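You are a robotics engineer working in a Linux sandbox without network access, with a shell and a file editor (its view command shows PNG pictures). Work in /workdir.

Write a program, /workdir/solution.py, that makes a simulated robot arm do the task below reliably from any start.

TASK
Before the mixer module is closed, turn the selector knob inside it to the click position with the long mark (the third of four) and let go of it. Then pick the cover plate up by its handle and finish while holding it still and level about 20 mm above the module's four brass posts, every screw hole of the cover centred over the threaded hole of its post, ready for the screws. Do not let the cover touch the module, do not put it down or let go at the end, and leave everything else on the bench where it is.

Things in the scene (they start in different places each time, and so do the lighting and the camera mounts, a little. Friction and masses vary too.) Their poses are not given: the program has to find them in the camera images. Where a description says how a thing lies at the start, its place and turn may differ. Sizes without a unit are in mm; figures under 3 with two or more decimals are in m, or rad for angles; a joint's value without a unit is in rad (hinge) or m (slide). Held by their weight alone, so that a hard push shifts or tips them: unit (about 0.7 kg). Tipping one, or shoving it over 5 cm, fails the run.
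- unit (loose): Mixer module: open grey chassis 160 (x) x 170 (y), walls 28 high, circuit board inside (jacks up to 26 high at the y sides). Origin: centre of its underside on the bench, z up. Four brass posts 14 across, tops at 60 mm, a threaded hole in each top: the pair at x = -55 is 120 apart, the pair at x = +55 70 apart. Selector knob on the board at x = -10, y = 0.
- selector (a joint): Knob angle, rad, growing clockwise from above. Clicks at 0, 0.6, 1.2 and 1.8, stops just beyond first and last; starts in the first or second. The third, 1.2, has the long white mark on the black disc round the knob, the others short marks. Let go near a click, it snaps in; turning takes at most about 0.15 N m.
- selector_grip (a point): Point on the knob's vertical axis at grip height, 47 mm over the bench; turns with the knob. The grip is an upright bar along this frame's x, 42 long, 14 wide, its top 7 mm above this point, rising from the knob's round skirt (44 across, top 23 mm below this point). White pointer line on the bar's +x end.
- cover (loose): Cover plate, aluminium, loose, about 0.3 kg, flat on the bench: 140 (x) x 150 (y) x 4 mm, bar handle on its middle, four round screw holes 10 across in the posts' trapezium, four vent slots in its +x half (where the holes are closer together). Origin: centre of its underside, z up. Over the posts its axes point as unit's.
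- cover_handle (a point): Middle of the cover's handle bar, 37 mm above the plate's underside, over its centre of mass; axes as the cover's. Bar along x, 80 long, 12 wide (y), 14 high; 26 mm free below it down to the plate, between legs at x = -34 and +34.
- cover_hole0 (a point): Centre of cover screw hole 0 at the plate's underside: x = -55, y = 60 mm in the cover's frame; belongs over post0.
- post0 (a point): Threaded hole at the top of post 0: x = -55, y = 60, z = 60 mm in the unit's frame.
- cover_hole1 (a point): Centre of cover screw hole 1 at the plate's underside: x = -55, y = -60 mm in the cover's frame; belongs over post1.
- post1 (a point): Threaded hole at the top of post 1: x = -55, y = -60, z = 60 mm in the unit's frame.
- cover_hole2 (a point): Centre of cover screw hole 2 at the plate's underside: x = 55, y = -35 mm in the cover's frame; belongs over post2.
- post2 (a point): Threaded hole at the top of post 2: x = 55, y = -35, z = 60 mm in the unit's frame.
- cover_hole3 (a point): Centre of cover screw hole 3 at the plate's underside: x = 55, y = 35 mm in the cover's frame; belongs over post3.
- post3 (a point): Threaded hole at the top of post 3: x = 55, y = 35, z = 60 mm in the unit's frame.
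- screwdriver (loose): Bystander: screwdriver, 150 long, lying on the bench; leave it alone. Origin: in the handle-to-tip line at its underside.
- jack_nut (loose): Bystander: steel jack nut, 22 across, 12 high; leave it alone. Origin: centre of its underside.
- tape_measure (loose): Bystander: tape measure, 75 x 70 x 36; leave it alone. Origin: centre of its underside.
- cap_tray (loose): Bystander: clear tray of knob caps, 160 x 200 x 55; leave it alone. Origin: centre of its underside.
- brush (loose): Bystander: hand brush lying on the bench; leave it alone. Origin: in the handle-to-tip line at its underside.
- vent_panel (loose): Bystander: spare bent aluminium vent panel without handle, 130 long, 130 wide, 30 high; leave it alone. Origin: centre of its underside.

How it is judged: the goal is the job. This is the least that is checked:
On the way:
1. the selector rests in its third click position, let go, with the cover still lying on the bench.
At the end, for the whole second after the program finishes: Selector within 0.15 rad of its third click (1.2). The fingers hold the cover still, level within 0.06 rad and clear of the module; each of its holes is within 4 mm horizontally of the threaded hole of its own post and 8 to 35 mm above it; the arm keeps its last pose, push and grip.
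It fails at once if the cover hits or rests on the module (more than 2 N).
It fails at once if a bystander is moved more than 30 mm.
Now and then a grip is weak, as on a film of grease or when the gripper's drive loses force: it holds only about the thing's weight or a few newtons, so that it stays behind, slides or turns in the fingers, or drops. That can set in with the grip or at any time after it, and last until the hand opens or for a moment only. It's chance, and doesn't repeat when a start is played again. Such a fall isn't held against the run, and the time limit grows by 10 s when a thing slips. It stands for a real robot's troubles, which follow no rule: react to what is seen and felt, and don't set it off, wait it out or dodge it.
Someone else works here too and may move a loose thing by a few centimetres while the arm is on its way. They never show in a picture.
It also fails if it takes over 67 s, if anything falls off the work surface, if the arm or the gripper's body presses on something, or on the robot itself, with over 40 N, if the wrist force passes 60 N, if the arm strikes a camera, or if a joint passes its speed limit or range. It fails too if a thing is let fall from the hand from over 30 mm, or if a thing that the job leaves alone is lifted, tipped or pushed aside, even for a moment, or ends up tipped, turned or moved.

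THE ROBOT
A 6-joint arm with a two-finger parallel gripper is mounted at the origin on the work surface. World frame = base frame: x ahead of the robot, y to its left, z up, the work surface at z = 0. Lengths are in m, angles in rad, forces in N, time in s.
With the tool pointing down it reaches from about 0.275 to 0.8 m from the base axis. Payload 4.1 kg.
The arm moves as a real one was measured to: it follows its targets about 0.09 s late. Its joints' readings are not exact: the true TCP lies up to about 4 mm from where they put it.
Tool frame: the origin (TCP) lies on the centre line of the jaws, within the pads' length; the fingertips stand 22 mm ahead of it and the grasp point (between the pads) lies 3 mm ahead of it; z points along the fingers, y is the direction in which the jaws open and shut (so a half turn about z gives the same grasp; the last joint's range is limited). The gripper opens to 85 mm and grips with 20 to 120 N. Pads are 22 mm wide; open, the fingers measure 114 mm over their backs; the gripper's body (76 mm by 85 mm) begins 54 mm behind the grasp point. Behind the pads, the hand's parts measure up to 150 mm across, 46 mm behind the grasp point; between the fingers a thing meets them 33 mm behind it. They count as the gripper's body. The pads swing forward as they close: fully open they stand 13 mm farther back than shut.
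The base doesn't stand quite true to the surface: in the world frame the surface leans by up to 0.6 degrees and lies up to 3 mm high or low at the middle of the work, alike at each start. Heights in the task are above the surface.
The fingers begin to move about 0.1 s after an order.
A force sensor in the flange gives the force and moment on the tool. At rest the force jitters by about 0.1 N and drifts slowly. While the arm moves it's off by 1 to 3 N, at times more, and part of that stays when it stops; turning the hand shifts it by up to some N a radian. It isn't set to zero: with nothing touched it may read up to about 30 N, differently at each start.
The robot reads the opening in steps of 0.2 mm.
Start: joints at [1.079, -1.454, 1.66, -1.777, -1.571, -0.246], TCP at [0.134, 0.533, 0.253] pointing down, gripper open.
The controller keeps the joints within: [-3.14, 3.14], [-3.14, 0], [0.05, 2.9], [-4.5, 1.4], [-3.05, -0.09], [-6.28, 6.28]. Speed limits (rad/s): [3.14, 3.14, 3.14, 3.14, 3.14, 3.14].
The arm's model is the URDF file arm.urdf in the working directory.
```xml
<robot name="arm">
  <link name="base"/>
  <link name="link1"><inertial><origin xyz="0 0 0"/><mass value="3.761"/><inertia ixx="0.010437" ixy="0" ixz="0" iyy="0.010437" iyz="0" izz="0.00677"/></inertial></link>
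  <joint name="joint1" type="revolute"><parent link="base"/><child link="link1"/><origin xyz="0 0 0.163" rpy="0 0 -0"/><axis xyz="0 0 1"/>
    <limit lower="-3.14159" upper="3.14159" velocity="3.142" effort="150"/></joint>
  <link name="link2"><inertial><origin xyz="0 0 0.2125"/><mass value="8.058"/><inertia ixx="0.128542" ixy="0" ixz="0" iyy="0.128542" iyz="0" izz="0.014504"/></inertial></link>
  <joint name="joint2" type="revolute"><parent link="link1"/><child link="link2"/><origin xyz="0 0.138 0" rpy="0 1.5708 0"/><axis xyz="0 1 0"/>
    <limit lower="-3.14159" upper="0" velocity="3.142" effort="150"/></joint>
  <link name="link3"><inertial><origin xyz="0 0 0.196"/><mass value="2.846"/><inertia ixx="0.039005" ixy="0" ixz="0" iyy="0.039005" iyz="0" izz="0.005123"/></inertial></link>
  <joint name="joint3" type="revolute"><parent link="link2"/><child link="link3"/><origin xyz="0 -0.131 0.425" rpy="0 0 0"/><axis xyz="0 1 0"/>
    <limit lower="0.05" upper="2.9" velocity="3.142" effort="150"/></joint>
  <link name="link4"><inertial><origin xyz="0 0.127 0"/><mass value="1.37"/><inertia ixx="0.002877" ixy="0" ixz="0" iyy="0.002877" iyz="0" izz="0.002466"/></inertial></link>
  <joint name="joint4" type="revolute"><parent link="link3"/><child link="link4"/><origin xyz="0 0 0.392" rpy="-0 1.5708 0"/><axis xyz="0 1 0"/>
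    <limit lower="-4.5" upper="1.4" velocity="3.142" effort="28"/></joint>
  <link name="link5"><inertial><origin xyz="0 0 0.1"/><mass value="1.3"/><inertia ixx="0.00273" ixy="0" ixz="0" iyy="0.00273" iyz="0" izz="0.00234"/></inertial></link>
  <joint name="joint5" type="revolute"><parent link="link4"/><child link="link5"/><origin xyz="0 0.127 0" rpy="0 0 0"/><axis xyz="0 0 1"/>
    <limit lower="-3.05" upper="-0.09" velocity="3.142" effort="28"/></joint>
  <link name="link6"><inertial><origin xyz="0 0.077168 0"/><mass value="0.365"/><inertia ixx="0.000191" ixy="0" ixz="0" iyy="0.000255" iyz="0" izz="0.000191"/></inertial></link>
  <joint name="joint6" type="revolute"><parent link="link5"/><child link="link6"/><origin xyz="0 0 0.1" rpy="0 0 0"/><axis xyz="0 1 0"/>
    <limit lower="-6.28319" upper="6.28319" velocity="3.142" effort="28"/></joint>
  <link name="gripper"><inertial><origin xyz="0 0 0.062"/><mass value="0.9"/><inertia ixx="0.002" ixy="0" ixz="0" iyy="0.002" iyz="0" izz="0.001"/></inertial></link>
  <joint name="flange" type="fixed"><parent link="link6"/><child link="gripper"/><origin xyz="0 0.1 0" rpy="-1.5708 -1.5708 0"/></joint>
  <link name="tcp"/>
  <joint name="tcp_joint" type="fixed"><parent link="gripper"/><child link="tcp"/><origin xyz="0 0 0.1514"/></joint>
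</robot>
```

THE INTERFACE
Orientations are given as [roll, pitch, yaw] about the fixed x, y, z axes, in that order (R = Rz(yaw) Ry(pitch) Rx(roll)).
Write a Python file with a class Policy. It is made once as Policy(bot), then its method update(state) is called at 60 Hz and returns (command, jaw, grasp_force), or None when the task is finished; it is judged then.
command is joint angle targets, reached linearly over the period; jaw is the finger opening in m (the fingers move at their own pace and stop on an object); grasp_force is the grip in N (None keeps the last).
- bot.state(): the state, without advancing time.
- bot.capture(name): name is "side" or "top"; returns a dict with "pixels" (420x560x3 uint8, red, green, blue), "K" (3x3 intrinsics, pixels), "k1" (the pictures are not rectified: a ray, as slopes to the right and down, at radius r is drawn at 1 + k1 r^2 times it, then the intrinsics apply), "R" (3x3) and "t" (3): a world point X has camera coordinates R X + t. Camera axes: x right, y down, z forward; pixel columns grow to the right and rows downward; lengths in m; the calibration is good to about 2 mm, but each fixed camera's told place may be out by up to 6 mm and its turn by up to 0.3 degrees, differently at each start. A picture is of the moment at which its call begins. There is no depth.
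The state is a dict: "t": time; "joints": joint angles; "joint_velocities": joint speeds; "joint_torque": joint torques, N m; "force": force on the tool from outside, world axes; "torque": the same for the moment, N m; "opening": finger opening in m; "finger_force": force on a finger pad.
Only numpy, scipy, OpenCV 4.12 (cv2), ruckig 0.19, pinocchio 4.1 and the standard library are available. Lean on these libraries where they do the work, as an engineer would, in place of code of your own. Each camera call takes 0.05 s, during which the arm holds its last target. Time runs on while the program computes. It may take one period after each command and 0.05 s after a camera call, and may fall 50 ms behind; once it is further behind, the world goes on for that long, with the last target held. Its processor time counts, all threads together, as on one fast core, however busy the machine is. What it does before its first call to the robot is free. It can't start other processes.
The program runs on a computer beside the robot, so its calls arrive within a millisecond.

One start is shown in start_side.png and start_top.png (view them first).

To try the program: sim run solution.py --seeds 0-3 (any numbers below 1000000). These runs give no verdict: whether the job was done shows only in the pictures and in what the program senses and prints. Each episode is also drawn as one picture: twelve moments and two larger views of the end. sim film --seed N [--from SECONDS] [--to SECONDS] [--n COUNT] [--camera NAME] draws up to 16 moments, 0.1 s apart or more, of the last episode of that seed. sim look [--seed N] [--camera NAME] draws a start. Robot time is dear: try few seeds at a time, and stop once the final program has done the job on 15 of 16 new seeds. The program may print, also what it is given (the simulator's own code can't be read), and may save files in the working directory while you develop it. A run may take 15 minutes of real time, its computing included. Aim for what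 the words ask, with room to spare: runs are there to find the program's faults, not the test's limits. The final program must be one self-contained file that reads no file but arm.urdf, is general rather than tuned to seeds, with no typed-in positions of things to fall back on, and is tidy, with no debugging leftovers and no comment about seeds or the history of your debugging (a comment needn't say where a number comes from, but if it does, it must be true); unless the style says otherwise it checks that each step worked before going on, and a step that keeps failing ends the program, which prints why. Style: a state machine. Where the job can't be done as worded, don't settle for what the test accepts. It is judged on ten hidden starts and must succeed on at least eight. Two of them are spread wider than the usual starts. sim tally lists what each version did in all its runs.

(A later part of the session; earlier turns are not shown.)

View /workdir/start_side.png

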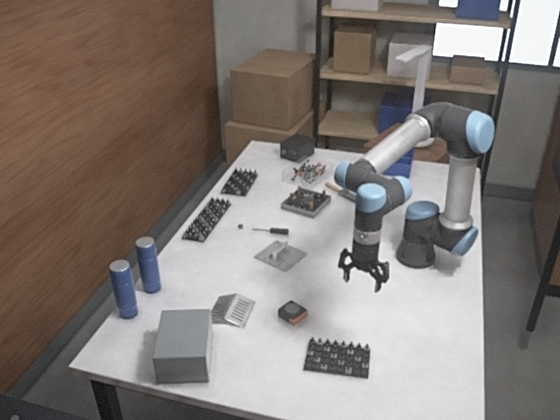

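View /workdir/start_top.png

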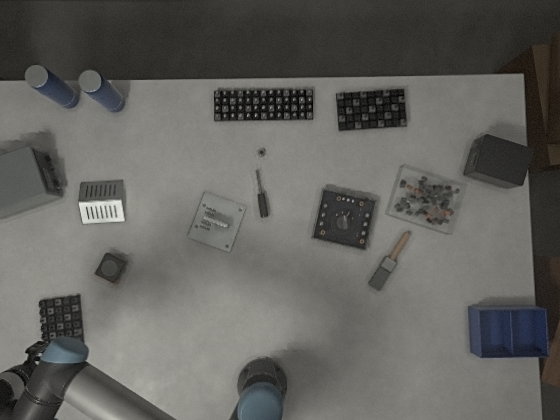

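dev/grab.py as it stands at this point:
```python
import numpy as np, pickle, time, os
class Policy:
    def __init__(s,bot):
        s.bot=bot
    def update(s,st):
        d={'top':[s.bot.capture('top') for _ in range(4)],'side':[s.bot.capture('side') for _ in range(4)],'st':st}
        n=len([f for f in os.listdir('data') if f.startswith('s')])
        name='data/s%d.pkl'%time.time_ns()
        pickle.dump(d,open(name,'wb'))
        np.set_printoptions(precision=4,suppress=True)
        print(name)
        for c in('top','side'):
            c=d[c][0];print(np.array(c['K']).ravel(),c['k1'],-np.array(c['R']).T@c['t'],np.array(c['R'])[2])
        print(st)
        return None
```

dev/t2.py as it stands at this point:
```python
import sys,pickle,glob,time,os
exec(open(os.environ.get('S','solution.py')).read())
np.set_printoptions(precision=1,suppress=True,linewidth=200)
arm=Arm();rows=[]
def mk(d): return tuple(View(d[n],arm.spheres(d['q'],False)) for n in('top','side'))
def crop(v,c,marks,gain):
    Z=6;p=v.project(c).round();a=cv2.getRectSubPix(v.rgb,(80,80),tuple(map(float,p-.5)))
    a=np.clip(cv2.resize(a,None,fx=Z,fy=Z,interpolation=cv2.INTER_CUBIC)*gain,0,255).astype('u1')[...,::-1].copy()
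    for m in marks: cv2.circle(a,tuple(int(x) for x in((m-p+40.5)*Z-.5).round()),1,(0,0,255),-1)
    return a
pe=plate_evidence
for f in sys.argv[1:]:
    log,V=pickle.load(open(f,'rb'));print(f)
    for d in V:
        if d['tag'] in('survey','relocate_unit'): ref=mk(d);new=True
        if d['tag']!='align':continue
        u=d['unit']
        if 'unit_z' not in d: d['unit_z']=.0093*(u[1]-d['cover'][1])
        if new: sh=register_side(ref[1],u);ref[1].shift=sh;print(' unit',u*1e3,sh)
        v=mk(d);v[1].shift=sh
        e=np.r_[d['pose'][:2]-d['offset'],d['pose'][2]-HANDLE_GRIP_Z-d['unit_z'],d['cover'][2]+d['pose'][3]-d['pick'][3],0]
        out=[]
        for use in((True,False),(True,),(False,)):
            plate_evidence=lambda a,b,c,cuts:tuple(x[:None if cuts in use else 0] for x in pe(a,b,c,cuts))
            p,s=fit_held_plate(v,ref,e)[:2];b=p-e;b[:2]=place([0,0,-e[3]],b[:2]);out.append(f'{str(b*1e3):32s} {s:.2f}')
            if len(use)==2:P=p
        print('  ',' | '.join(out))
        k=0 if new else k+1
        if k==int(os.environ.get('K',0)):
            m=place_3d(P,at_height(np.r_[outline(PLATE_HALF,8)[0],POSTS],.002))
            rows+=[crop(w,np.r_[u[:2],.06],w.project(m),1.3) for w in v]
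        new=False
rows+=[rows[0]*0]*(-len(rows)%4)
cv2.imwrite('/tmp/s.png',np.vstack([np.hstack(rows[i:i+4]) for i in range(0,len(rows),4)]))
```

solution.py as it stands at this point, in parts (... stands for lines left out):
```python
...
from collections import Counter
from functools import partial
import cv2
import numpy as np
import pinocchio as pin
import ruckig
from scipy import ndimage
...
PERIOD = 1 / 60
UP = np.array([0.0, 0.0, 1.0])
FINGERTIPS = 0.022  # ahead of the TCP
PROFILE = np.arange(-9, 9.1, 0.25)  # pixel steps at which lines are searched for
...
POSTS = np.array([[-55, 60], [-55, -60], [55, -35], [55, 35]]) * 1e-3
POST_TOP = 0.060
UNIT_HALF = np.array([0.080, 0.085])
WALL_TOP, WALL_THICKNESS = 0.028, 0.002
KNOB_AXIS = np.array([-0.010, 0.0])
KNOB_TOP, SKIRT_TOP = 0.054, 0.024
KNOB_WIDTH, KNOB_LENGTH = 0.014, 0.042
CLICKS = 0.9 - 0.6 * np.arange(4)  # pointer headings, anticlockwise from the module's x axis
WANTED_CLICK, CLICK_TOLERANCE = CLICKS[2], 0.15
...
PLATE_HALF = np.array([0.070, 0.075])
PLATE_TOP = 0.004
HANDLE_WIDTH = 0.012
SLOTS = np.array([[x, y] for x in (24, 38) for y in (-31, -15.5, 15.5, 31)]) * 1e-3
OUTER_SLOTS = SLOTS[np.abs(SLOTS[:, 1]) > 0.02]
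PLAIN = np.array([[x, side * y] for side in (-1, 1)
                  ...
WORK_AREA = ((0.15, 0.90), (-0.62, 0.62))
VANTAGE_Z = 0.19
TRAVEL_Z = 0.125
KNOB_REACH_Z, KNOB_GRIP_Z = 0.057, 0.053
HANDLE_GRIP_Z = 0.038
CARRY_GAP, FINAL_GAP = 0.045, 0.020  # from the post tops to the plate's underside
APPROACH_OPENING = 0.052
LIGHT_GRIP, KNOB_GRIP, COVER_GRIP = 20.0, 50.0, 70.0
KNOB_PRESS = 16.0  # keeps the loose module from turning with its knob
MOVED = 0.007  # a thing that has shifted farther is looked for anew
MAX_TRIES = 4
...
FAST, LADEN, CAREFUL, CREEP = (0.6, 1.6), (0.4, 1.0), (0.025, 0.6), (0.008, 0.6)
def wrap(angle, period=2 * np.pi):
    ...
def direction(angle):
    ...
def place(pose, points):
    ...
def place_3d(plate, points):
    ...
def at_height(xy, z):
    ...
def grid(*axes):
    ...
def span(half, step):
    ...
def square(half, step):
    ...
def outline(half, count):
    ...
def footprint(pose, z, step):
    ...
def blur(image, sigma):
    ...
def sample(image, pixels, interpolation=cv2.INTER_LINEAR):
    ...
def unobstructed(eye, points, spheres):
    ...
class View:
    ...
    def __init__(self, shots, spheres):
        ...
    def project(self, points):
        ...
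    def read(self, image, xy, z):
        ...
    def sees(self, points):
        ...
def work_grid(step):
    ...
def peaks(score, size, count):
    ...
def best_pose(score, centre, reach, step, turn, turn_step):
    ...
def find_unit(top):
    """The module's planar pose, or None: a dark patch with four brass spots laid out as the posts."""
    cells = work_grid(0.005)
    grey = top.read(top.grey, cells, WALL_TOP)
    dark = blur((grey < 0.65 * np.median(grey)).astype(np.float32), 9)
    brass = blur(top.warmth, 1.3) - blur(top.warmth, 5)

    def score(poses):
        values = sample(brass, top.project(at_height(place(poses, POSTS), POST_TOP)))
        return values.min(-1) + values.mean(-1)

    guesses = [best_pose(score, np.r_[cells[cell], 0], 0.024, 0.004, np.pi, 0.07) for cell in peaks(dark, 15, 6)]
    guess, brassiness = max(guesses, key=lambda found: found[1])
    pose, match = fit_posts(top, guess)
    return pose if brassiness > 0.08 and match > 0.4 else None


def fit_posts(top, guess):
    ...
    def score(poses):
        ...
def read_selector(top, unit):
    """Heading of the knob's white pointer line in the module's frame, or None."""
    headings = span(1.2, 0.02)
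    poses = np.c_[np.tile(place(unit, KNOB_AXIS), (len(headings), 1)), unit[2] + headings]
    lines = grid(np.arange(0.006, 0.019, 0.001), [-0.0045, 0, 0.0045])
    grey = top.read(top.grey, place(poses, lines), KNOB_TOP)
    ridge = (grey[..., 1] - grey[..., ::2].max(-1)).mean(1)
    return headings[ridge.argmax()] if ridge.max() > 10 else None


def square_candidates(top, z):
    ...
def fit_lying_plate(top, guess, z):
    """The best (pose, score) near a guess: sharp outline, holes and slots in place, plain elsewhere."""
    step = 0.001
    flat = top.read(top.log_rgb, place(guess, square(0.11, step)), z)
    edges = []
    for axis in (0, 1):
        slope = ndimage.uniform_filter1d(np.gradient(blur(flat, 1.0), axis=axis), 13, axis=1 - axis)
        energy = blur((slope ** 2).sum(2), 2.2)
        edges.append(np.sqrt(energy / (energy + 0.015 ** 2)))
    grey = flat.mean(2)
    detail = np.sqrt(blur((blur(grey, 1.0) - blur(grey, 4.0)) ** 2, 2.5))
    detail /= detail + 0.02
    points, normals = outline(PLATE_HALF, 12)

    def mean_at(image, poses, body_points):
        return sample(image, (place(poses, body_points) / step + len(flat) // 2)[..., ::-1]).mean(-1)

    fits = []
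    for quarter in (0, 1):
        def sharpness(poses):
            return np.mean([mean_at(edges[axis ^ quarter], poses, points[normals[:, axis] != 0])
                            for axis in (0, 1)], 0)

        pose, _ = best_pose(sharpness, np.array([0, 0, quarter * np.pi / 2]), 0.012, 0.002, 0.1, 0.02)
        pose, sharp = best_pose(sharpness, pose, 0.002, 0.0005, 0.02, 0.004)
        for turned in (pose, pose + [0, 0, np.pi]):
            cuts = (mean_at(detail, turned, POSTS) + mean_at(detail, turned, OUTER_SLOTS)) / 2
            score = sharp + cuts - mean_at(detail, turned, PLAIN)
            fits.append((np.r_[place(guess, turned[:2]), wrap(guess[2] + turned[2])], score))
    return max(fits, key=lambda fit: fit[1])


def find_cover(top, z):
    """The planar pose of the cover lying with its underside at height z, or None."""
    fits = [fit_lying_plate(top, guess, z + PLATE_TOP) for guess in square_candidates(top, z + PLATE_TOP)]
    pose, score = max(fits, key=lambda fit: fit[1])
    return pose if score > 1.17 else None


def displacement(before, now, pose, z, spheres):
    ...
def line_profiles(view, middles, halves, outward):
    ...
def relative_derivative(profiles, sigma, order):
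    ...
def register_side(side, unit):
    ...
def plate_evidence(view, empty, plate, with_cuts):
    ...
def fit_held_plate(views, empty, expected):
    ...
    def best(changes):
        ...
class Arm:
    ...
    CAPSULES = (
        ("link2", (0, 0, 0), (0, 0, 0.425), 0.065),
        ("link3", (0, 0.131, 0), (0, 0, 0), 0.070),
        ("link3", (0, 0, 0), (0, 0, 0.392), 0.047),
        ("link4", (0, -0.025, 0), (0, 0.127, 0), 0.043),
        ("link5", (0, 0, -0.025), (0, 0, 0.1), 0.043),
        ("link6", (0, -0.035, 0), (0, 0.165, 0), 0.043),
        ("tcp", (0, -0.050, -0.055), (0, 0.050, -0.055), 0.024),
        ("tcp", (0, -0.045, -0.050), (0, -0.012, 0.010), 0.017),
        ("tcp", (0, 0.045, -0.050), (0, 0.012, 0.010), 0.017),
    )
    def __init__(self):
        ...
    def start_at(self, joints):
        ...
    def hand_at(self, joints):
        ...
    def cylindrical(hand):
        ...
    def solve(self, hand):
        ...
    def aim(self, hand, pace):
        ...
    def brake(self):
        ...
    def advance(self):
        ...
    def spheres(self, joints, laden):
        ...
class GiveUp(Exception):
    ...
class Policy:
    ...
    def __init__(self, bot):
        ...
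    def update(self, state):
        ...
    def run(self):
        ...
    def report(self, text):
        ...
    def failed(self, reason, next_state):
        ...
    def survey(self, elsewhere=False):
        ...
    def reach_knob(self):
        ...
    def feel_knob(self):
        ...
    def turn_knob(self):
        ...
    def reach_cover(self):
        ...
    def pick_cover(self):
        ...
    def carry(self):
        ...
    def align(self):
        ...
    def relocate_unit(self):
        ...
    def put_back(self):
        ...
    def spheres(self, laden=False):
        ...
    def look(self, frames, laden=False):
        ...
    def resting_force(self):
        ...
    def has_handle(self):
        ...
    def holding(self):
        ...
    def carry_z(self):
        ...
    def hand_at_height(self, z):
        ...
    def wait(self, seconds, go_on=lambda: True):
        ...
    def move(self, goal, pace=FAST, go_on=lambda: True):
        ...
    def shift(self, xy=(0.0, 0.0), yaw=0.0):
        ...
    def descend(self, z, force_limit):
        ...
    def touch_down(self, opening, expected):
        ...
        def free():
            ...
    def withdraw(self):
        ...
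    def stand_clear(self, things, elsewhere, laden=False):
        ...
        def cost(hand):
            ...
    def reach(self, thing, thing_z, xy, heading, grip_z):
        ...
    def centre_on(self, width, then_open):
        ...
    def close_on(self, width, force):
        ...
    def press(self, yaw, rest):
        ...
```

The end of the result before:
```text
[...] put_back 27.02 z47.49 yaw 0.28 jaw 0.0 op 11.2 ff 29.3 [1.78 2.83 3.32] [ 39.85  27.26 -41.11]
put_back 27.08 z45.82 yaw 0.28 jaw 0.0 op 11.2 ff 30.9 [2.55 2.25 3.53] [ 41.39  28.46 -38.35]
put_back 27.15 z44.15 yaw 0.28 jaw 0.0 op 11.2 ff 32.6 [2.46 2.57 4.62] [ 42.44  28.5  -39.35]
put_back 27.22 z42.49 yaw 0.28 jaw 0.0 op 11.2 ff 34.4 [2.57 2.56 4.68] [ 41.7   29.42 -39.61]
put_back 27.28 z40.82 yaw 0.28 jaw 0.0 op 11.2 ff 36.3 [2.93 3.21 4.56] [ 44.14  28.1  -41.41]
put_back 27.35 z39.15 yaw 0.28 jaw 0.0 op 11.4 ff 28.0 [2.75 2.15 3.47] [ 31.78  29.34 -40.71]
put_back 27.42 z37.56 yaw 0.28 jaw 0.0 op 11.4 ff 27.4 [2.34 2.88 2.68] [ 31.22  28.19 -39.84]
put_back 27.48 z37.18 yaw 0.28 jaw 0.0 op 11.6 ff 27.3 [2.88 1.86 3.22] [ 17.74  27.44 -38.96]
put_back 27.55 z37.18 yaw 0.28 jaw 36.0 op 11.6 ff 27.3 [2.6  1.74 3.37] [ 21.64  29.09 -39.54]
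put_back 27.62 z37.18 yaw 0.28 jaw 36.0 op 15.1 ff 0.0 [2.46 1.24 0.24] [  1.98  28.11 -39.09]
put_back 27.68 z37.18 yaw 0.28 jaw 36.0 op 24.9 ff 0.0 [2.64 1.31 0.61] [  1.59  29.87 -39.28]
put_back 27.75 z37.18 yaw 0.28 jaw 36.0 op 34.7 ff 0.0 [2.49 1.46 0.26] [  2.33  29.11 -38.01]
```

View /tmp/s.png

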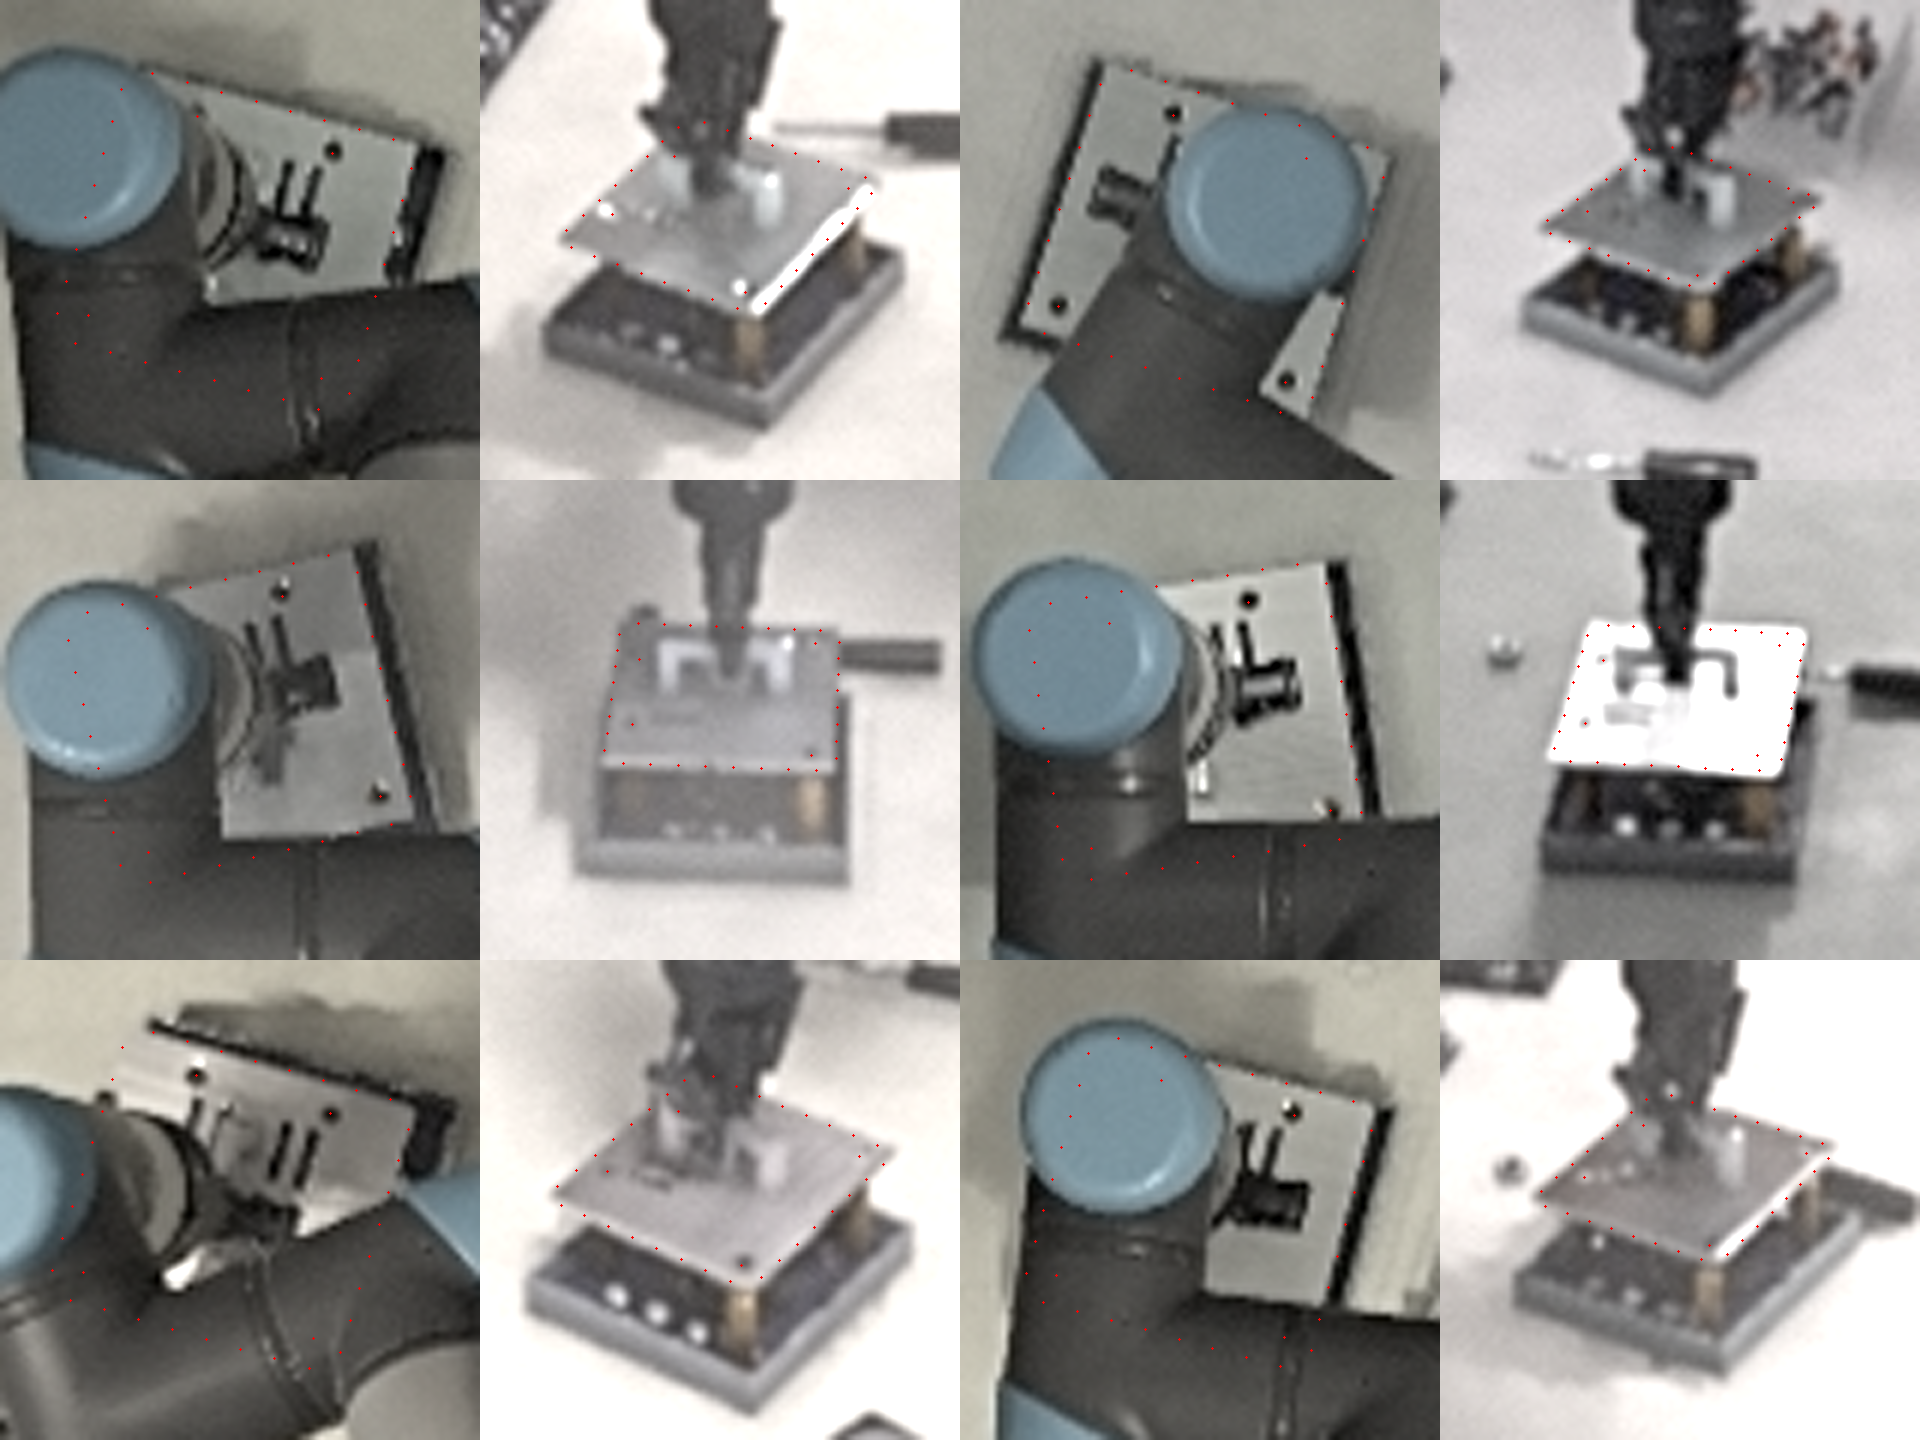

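```bash
cd /workdir; mkdir -p data/st; cat > dev/grab.py <<'E'
import pickle, time
class Policy:
    def __init__(s,bot): s.bot=bot
    def update(s,st):
        d={'top':[s.bot.capture('top') for _ in range(3)],'side':[s.bot.capture('side')],'q':st['joints']}
        n='data/st/%d.pkl'%time.time_ns();pickle.dump(d,open(n,'wb'));print(n)
E
sim run dev/grab.py --seeds 100-139 | awk '/^seed/{s=$2} /data\/st/{sub(":","",s); system("mv " $1 " data/st/s" s ".pkl")}'
cat > dev/t4.py <<'E'
import re
src=open('solution.py').read()
src=src.replace("    return pose if brassiness","    G.update(brass=brassiness,b2=sorted(g[1] for g in guesses)[-2],match=match)\n    return pose if brassiness")
src=src.replace("    return headings[ridge","    G.update(ridge=ridge.max())\n    return headings[ridge")
src=src.replace("    return max(fits, key=lambda fit: fit[1])","    return max(fits, key=lambda fit: fit[1])+(sorted(f[1] for f in fits)[-2],)")
src=src.replace("    pose, score = max(fits, key=lambda fit: fit[1])","    pose, score,alt = max(fits, key=lambda fit: fit[1]);G.update(score=score,alt=alt,other=sorted(f[1] for f in fits)[-2],rank=np.argmax([f[1] for f in fits]))")
open('/tmp/sol.py','w').write(src);import os;os.environ['S']='/tmp/sol.py';G={}
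exec(open('dev/t2.py').read().split('for f in sys')[0]);np.set_printoptions(precision=2)
P=[];Q=[]
for f in sorted(glob.glob('data/st/s*.pkl')):
    top,side=mk(pickle.load(open(f,'rb')));u=find_unit(top);c=find_cover(top,0.)
    if u is None or c is None: print(f,'FAIL',u,c,G);continue
    k=read_selector(top,u);side.shift=register_side(side,u)
    print(f[-7:-4],u,c,'k %.2f'%(.9-k),side.shift,' '.join('%s %.2f'%i for i in G.items()),'vis %.2f'%min(v.sees(footprint(t,0.,.03)).mean() for v in(top,side) for t in(u,c)))
    a=top.read(top.rgb,place(c,square(.1,.001)),.004);a=np.clip((a-np.median(a))*2.5+128,0,255).astype('u1')[...,::-1].copy()
    for p in np.r_[outline(PLATE_HALF,6)[0],POSTS]: cv2.circle(a,tuple(int(x) for x in (p[::-1]/.001+100).round()),1,(0,0,255),-1)
    P.append(a);o=place(u,outline(UNIT_HALF,8)[0])
    Q.append(cv2.resize(crop(side,np.r_[u[:2],.03],side.project(np.r_[at_height(o,.028),at_height(o[8:16],0.),at_height(place(u,POSTS),.06)]),1.2)[70:410,50:430],None,fx=.7,fy=.7,interpolation=cv2.INTER_AREA))
for n,L in(('C',P),('U',Q)):
    L+=[L[0]*0]*(-len(L)%8);cv2.imwrite(f'/tmp/{n}.png',np.vstack([np.hstack(L[i:i+8]) for i in range(0,len(L),8)]))
E
python3 dev/t4.py
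```

View /tmp/C.png

View /tmp/U.png

```text
100 [ 0.55 -0.34 -0.08] [ 0.59  0.15 -1.  ] k 0.56 [-2.1  1.9] brass 0.20 b2 0.07 match 0.71 score 1.44 alt 0.89 other 1.05 rank 0.00 ridge 52.71 vis 1.00
101 [ 0.55 -0.04  0.07] [ 0.58  0.25 -3.03] k 0.04 [-0.6 -1.3] brass 0.25 b2 0.06 match 0.70 score 1.28 alt 1.02 other 1.09 rank 0.00 ridge 44.89 vis 1.00
102 [0.57 0.19 0.07] [ 0.62 -0.17  2.97] k 0.62 [ 1.9 -3.4] brass 0.22 b2 0.04 match 0.66 score 1.67 alt 0.85 other 1.08 rank 0.00 ridge 34.22 vis 1.00
103 [ 0.5  -0.3   0.29] [ 0.51  0.3  -2.59] k 0.58 [0.6 0.5] brass 0.25 b2 0.09 match 0.71 score 1.39 alt 0.97 other 1.06 rank 1.00 ridge 48.13 vis 1.00
104 [ 0.44 -0.29  0.26] [ 0.56  0.09 -0.3 ] k 0.02 [ 0.1 -0.7] brass 0.33 b2 0.04 match 0.77 score 1.51 alt 0.95 other 1.08 rank 2.00 ridge 41.28 vis 1.00
105 [0.48 0.18 0.13] [ 0.48 -0.15 -2.33] k 0.60 [ 4.7 -1.9] brass 0.30 b2 0.10 match 0.75 score 1.41 alt 0.76 other 1.05 rank 2.00 ridge 57.04 vis 1.00
106 [0.51 0.17 0.05] [ 0.5  -0.27  2.05] k 0.58 [-1.  -1.6] brass 0.32 b2 0.09 match 0.54 score 1.38 alt 0.81 other 1.07 rank 1.00 ridge 43.15 vis 1.00
107 [0.52 0.17 0.1 ] [ 0.47 -0.18 -2.75] k 0.60 [-1.2  0.9] brass 0.23 b2 0.10 match 0.62 score 1.43 alt 0.82 other 1.07 rank 2.00 ridge 36.32 vis 1.00
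108 [ 0.6   0.25 -0.27] [ 0.53 -0.22 -1.16] k 0.54 [-2.4  1.2] brass 0.31 b2 0.10 match 0.70 score 1.58 alt 0.90 other 1.09 rank 0.00 ridge 57.00 vis 1.00
109 [0.62 0.12 0.31] [ 0.45 -0.23  1.33] k 0.62 [-0.9  3.3] brass 0.28 b2 0.10 match 0.70 score 1.57 alt 0.93 other 1.08 rank 0.00 ridge 56.87 vis 1.00
110 [ 0.54 -0.2   0.  ] [ 0.58  0.22 -0.43] k 0.66 [-3.7 -4.4] brass 0.28 b2 0.10 match 0.70 score 1.48 alt 0.96 other 1.01 rank 1.00 ridge 33.90 vis 1.00
111 [ 0.63 -0.11 -0.02] [ 0.49  0.08 -2.68] k 0.00 [-3.   0.8] brass 0.25 b2 0.04 match 0.71 score 1.34 alt 0.98 other 1.06 rank 0.00 ridge 55.12 vis 1.00
112 [ 0.47  0.23 -0.39] [ 0.46 -0.18 -0.53] k 0.56 [ 2.1 -4.2] brass 0.27 b2 0.10 match 0.72 score 1.39 alt 0.91 other 1.11 rank 2.00 ridge 53.95 vis 1.00
113 [ 0.55 -0.16  0.13] [ 0.51  0.28 -0.75] k 0.60 [-0.8  0.2] brass 0.22 b2 0.08 match 0.72 score 1.41 alt 0.93 other 1.06 rank 3.00 ridge 54.23 vis 1.00
114 [ 0.5  -0.26  0.17] [ 0.61  0.15 -1.  ] k 0.58 [-0.5  1.2] brass 0.25 b2 0.09 match 0.65 score 1.46 alt 0.95 other 1.05 rank 0.00 ridge 47.03 vis 1.00
115 [ 0.51  0.13 -0.11] [ 0.58 -0.27 -1.17] k 0.60 [-0.6 -0.9] brass 0.22 b2 0.11 match 0.71 score 1.49 alt 0.87 other 1.09 rank 0.00 ridge 47.90 vis 1.00
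116 [ 0.53 -0.07  0.33] [0.58 0.26 1.86] k 0.02 [-1.  -1.4] brass 0.20 b2 0.06 match 0.69 score 1.62 alt 0.82 other 1.09 rank 0.00 ridge 46.84 vis 1.00
117 [ 0.5   0.23 -0.12] [ 0.48 -0.24 -0.11] k 0.60 [1.  0.2] brass 0.28 b2 0.04 match 0.79 score 1.37 alt 0.85 other 1.07 rank 0.00 ridge 33.31 vis 1.00
118 [ 0.52 -0.29 -0.23] [ 0.54  0.17 -2.06] k -0.02 [-0.4  0.1] brass 0.25 b2 0.05 match 0.64 score 1.45 alt 0.87 other 1.06 rank 1.00 ridge 38.59 vis 1.00
119 [ 0.45 -0.25  0.27] [0.52 0.13 1.96] k -0.02 [0.1 2.7] brass 0.28 b2 0.10 match 0.67 score 1.48 alt 0.96 other 1.07 rank 3.00 ridge 46.32 vis 1.00
120 [0.5  0.09 0.09] [ 0.46 -0.36  1.08] k 0.62 [-2.5  0.8] brass 0.27 b2 0.11 match 0.68 score 1.59 alt 0.88 other 1.09 rank 0.00 ridge 60.79 vis 1.00
121 [ 0.45 -0.22  0.26] [0.51 0.22 1.85] k 0.04 [-5.   1.6] brass 0.17 b2 0.07 match 0.62 score 1.42 alt 0.94 other 1.13 rank 2.00 ridge 29.21 vis 1.00
122 [ 0.57  0.2  -0.24] [ 0.49 -0.18  1.78] k 0.58 [-0.9 -3.4] brass 0.21 b2 0.05 match 0.70 score 1.46 alt 0.89 other 1.05 rank 1.00 ridge 49.80 vis 1.00
123 [0.45 0.36 0.33] [ 0.42 -0.25 -1.93] k 0.62 [ 2.2 -2.1] brass 0.31 b2 0.06 match 0.61 score 1.43 alt 0.83 other 1.08 rank 3.00 ridge 48.24 vis 1.00
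124 [ 0.51 -0.24  0.19] [0.57 0.14 2.88] k 0.60 [4.8 3.2] brass 0.28 b2 0.04 match 0.73 score 1.47 alt 1.02 other 1.12 rank 1.00 ridge 49.86 vis 1.00
125 [ 0.55 -0.22 -0.35] [0.49 0.22 0.55] k -0.04 [0. 0.] brass 0.19 b2 0.04 match 0.71 score 1.72 alt 0.94 other 1.05 rank 0.00 ridge 45.09 vis 1.00
126 [ 0.6  -0.18  0.18] [0.53 0.12 1.11] k 0.60 [-0.7 -0.3] brass 0.27 b2 0.09 match 0.52 score 1.53 alt 0.81 other 1.08 rank 0.00 ridge 37.21 vis 1.00
127 [ 0.58 -0.26 -0.1 ] [ 0.55  0.17 -1.15] k 0.62 [ 1.7 -0.2] brass 0.21 b2 0.08 match 0.64 score 1.31 alt 0.87 other 1.04 rank 2.00 ridge 49.55 vis 1.00
128 [ 0.44 -0.28 -0.07] [0.59 0.25 1.41] k 0.00 [-1.   1.3] brass 0.30 b2 0.06 match 0.64 score 1.59 alt 0.83 other 1.04 rank 1.00 ridge 58.65 vis 1.00
129 [ 0.55 -0.14  0.18] [ 0.44  0.36 -0.37] k 0.00 [ 0.9 -0.5] brass 0.26 b2 0.05 match 0.72 score 1.39 alt 1.03 other 1.06 rank 1.00 ridge 48.93 vis 1.00
130 [0.51 0.21 0.12] [ 0.59 -0.25 -0.63] k -0.02 [ 1.1 -1.7] brass 0.29 b2 0.07 match 0.64 score 1.36 alt 0.84 other 1.07 rank 1.00 ridge 37.63 vis 1.00
131 [ 0.54  0.24 -0.28] [ 0.5  -0.23 -0.72] k 0.62 [ 0.4 -0.7] brass 0.25 b2 0.04 match 0.67 score 1.50 alt 0.95 other 1.08 rank 0.00 ridge 32.59 vis 1.00
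132 [0.59 0.25 0.03] [ 0.52 -0.33 -0.69] k 0.56 [1.  0.8] brass 0.36 b2 0.09 match 0.65 score 1.57 alt 0.81 other 1.09 rank 0.00 ridge 55.62 vis 1.00
133 [ 0.54  0.1  -0.32] [ 0.62 -0.19 -0.55] k -0.04 [ 3.9 -1.7] brass 0.19 b2 0.09 match 0.78 score 1.38 alt 0.90 other 1.06 rank 0.00 ridge 42.60 vis 1.00
134 [ 0.57 -0.24  0.31] [0.6  0.18 1.05] k 0.02 [1.1 1.7] brass 0.17 b2 0.05 match 0.70 score 1.64 alt 0.87 other 1.08 rank 0.00 ridge 41.34 vis 1.00
135 [0.42 0.29 0.24] [ 0.63 -0.15  2.88] k -0.04 [-0.2  2. ] brass 0.24 b2 0.10 match 0.64 score 1.36 alt 0.74 other 1.07 rank 3.00 ridge 54.31 vis 1.00
136 [0.49 0.22 0.22] [ 0.57 -0.25 -2.14] k -0.02 [2.2 0.9] brass 0.24 b2 0.08 match 0.68 score 1.66 alt 0.93 other 1.05 rank 0.00 ridge 34.09 vis 1.00
137 [ 0.64 -0.1  -0.37] [0.61 0.18 1.51] k 0.58 [-0.9 -2.3] brass 0.30 b2 0.03 match 0.66 score 1.52 alt 0.85 other 1.09 rank 0.00 ridge 68.30 vis 1.00
138 [0.45 0.29 0.35] [ 0.58 -0.15 -2.38] k 0.58 [-0.3 -0.7] brass 0.20 b2 0.05 match 0.53 score 1.34 alt 0.80 other 1.08 rank 0.00 ridge 42.45 vis 1.00
139 [ 0.57 -0.13  0.23] [0.47 0.23 0.63] k 0.60 [1.2 0.5] brass 0.23 b2 0.09 match 0.76 score 1.42 alt 0.83 other 1.08 rank 0.00 ridge 44.92 vis 1.00
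```

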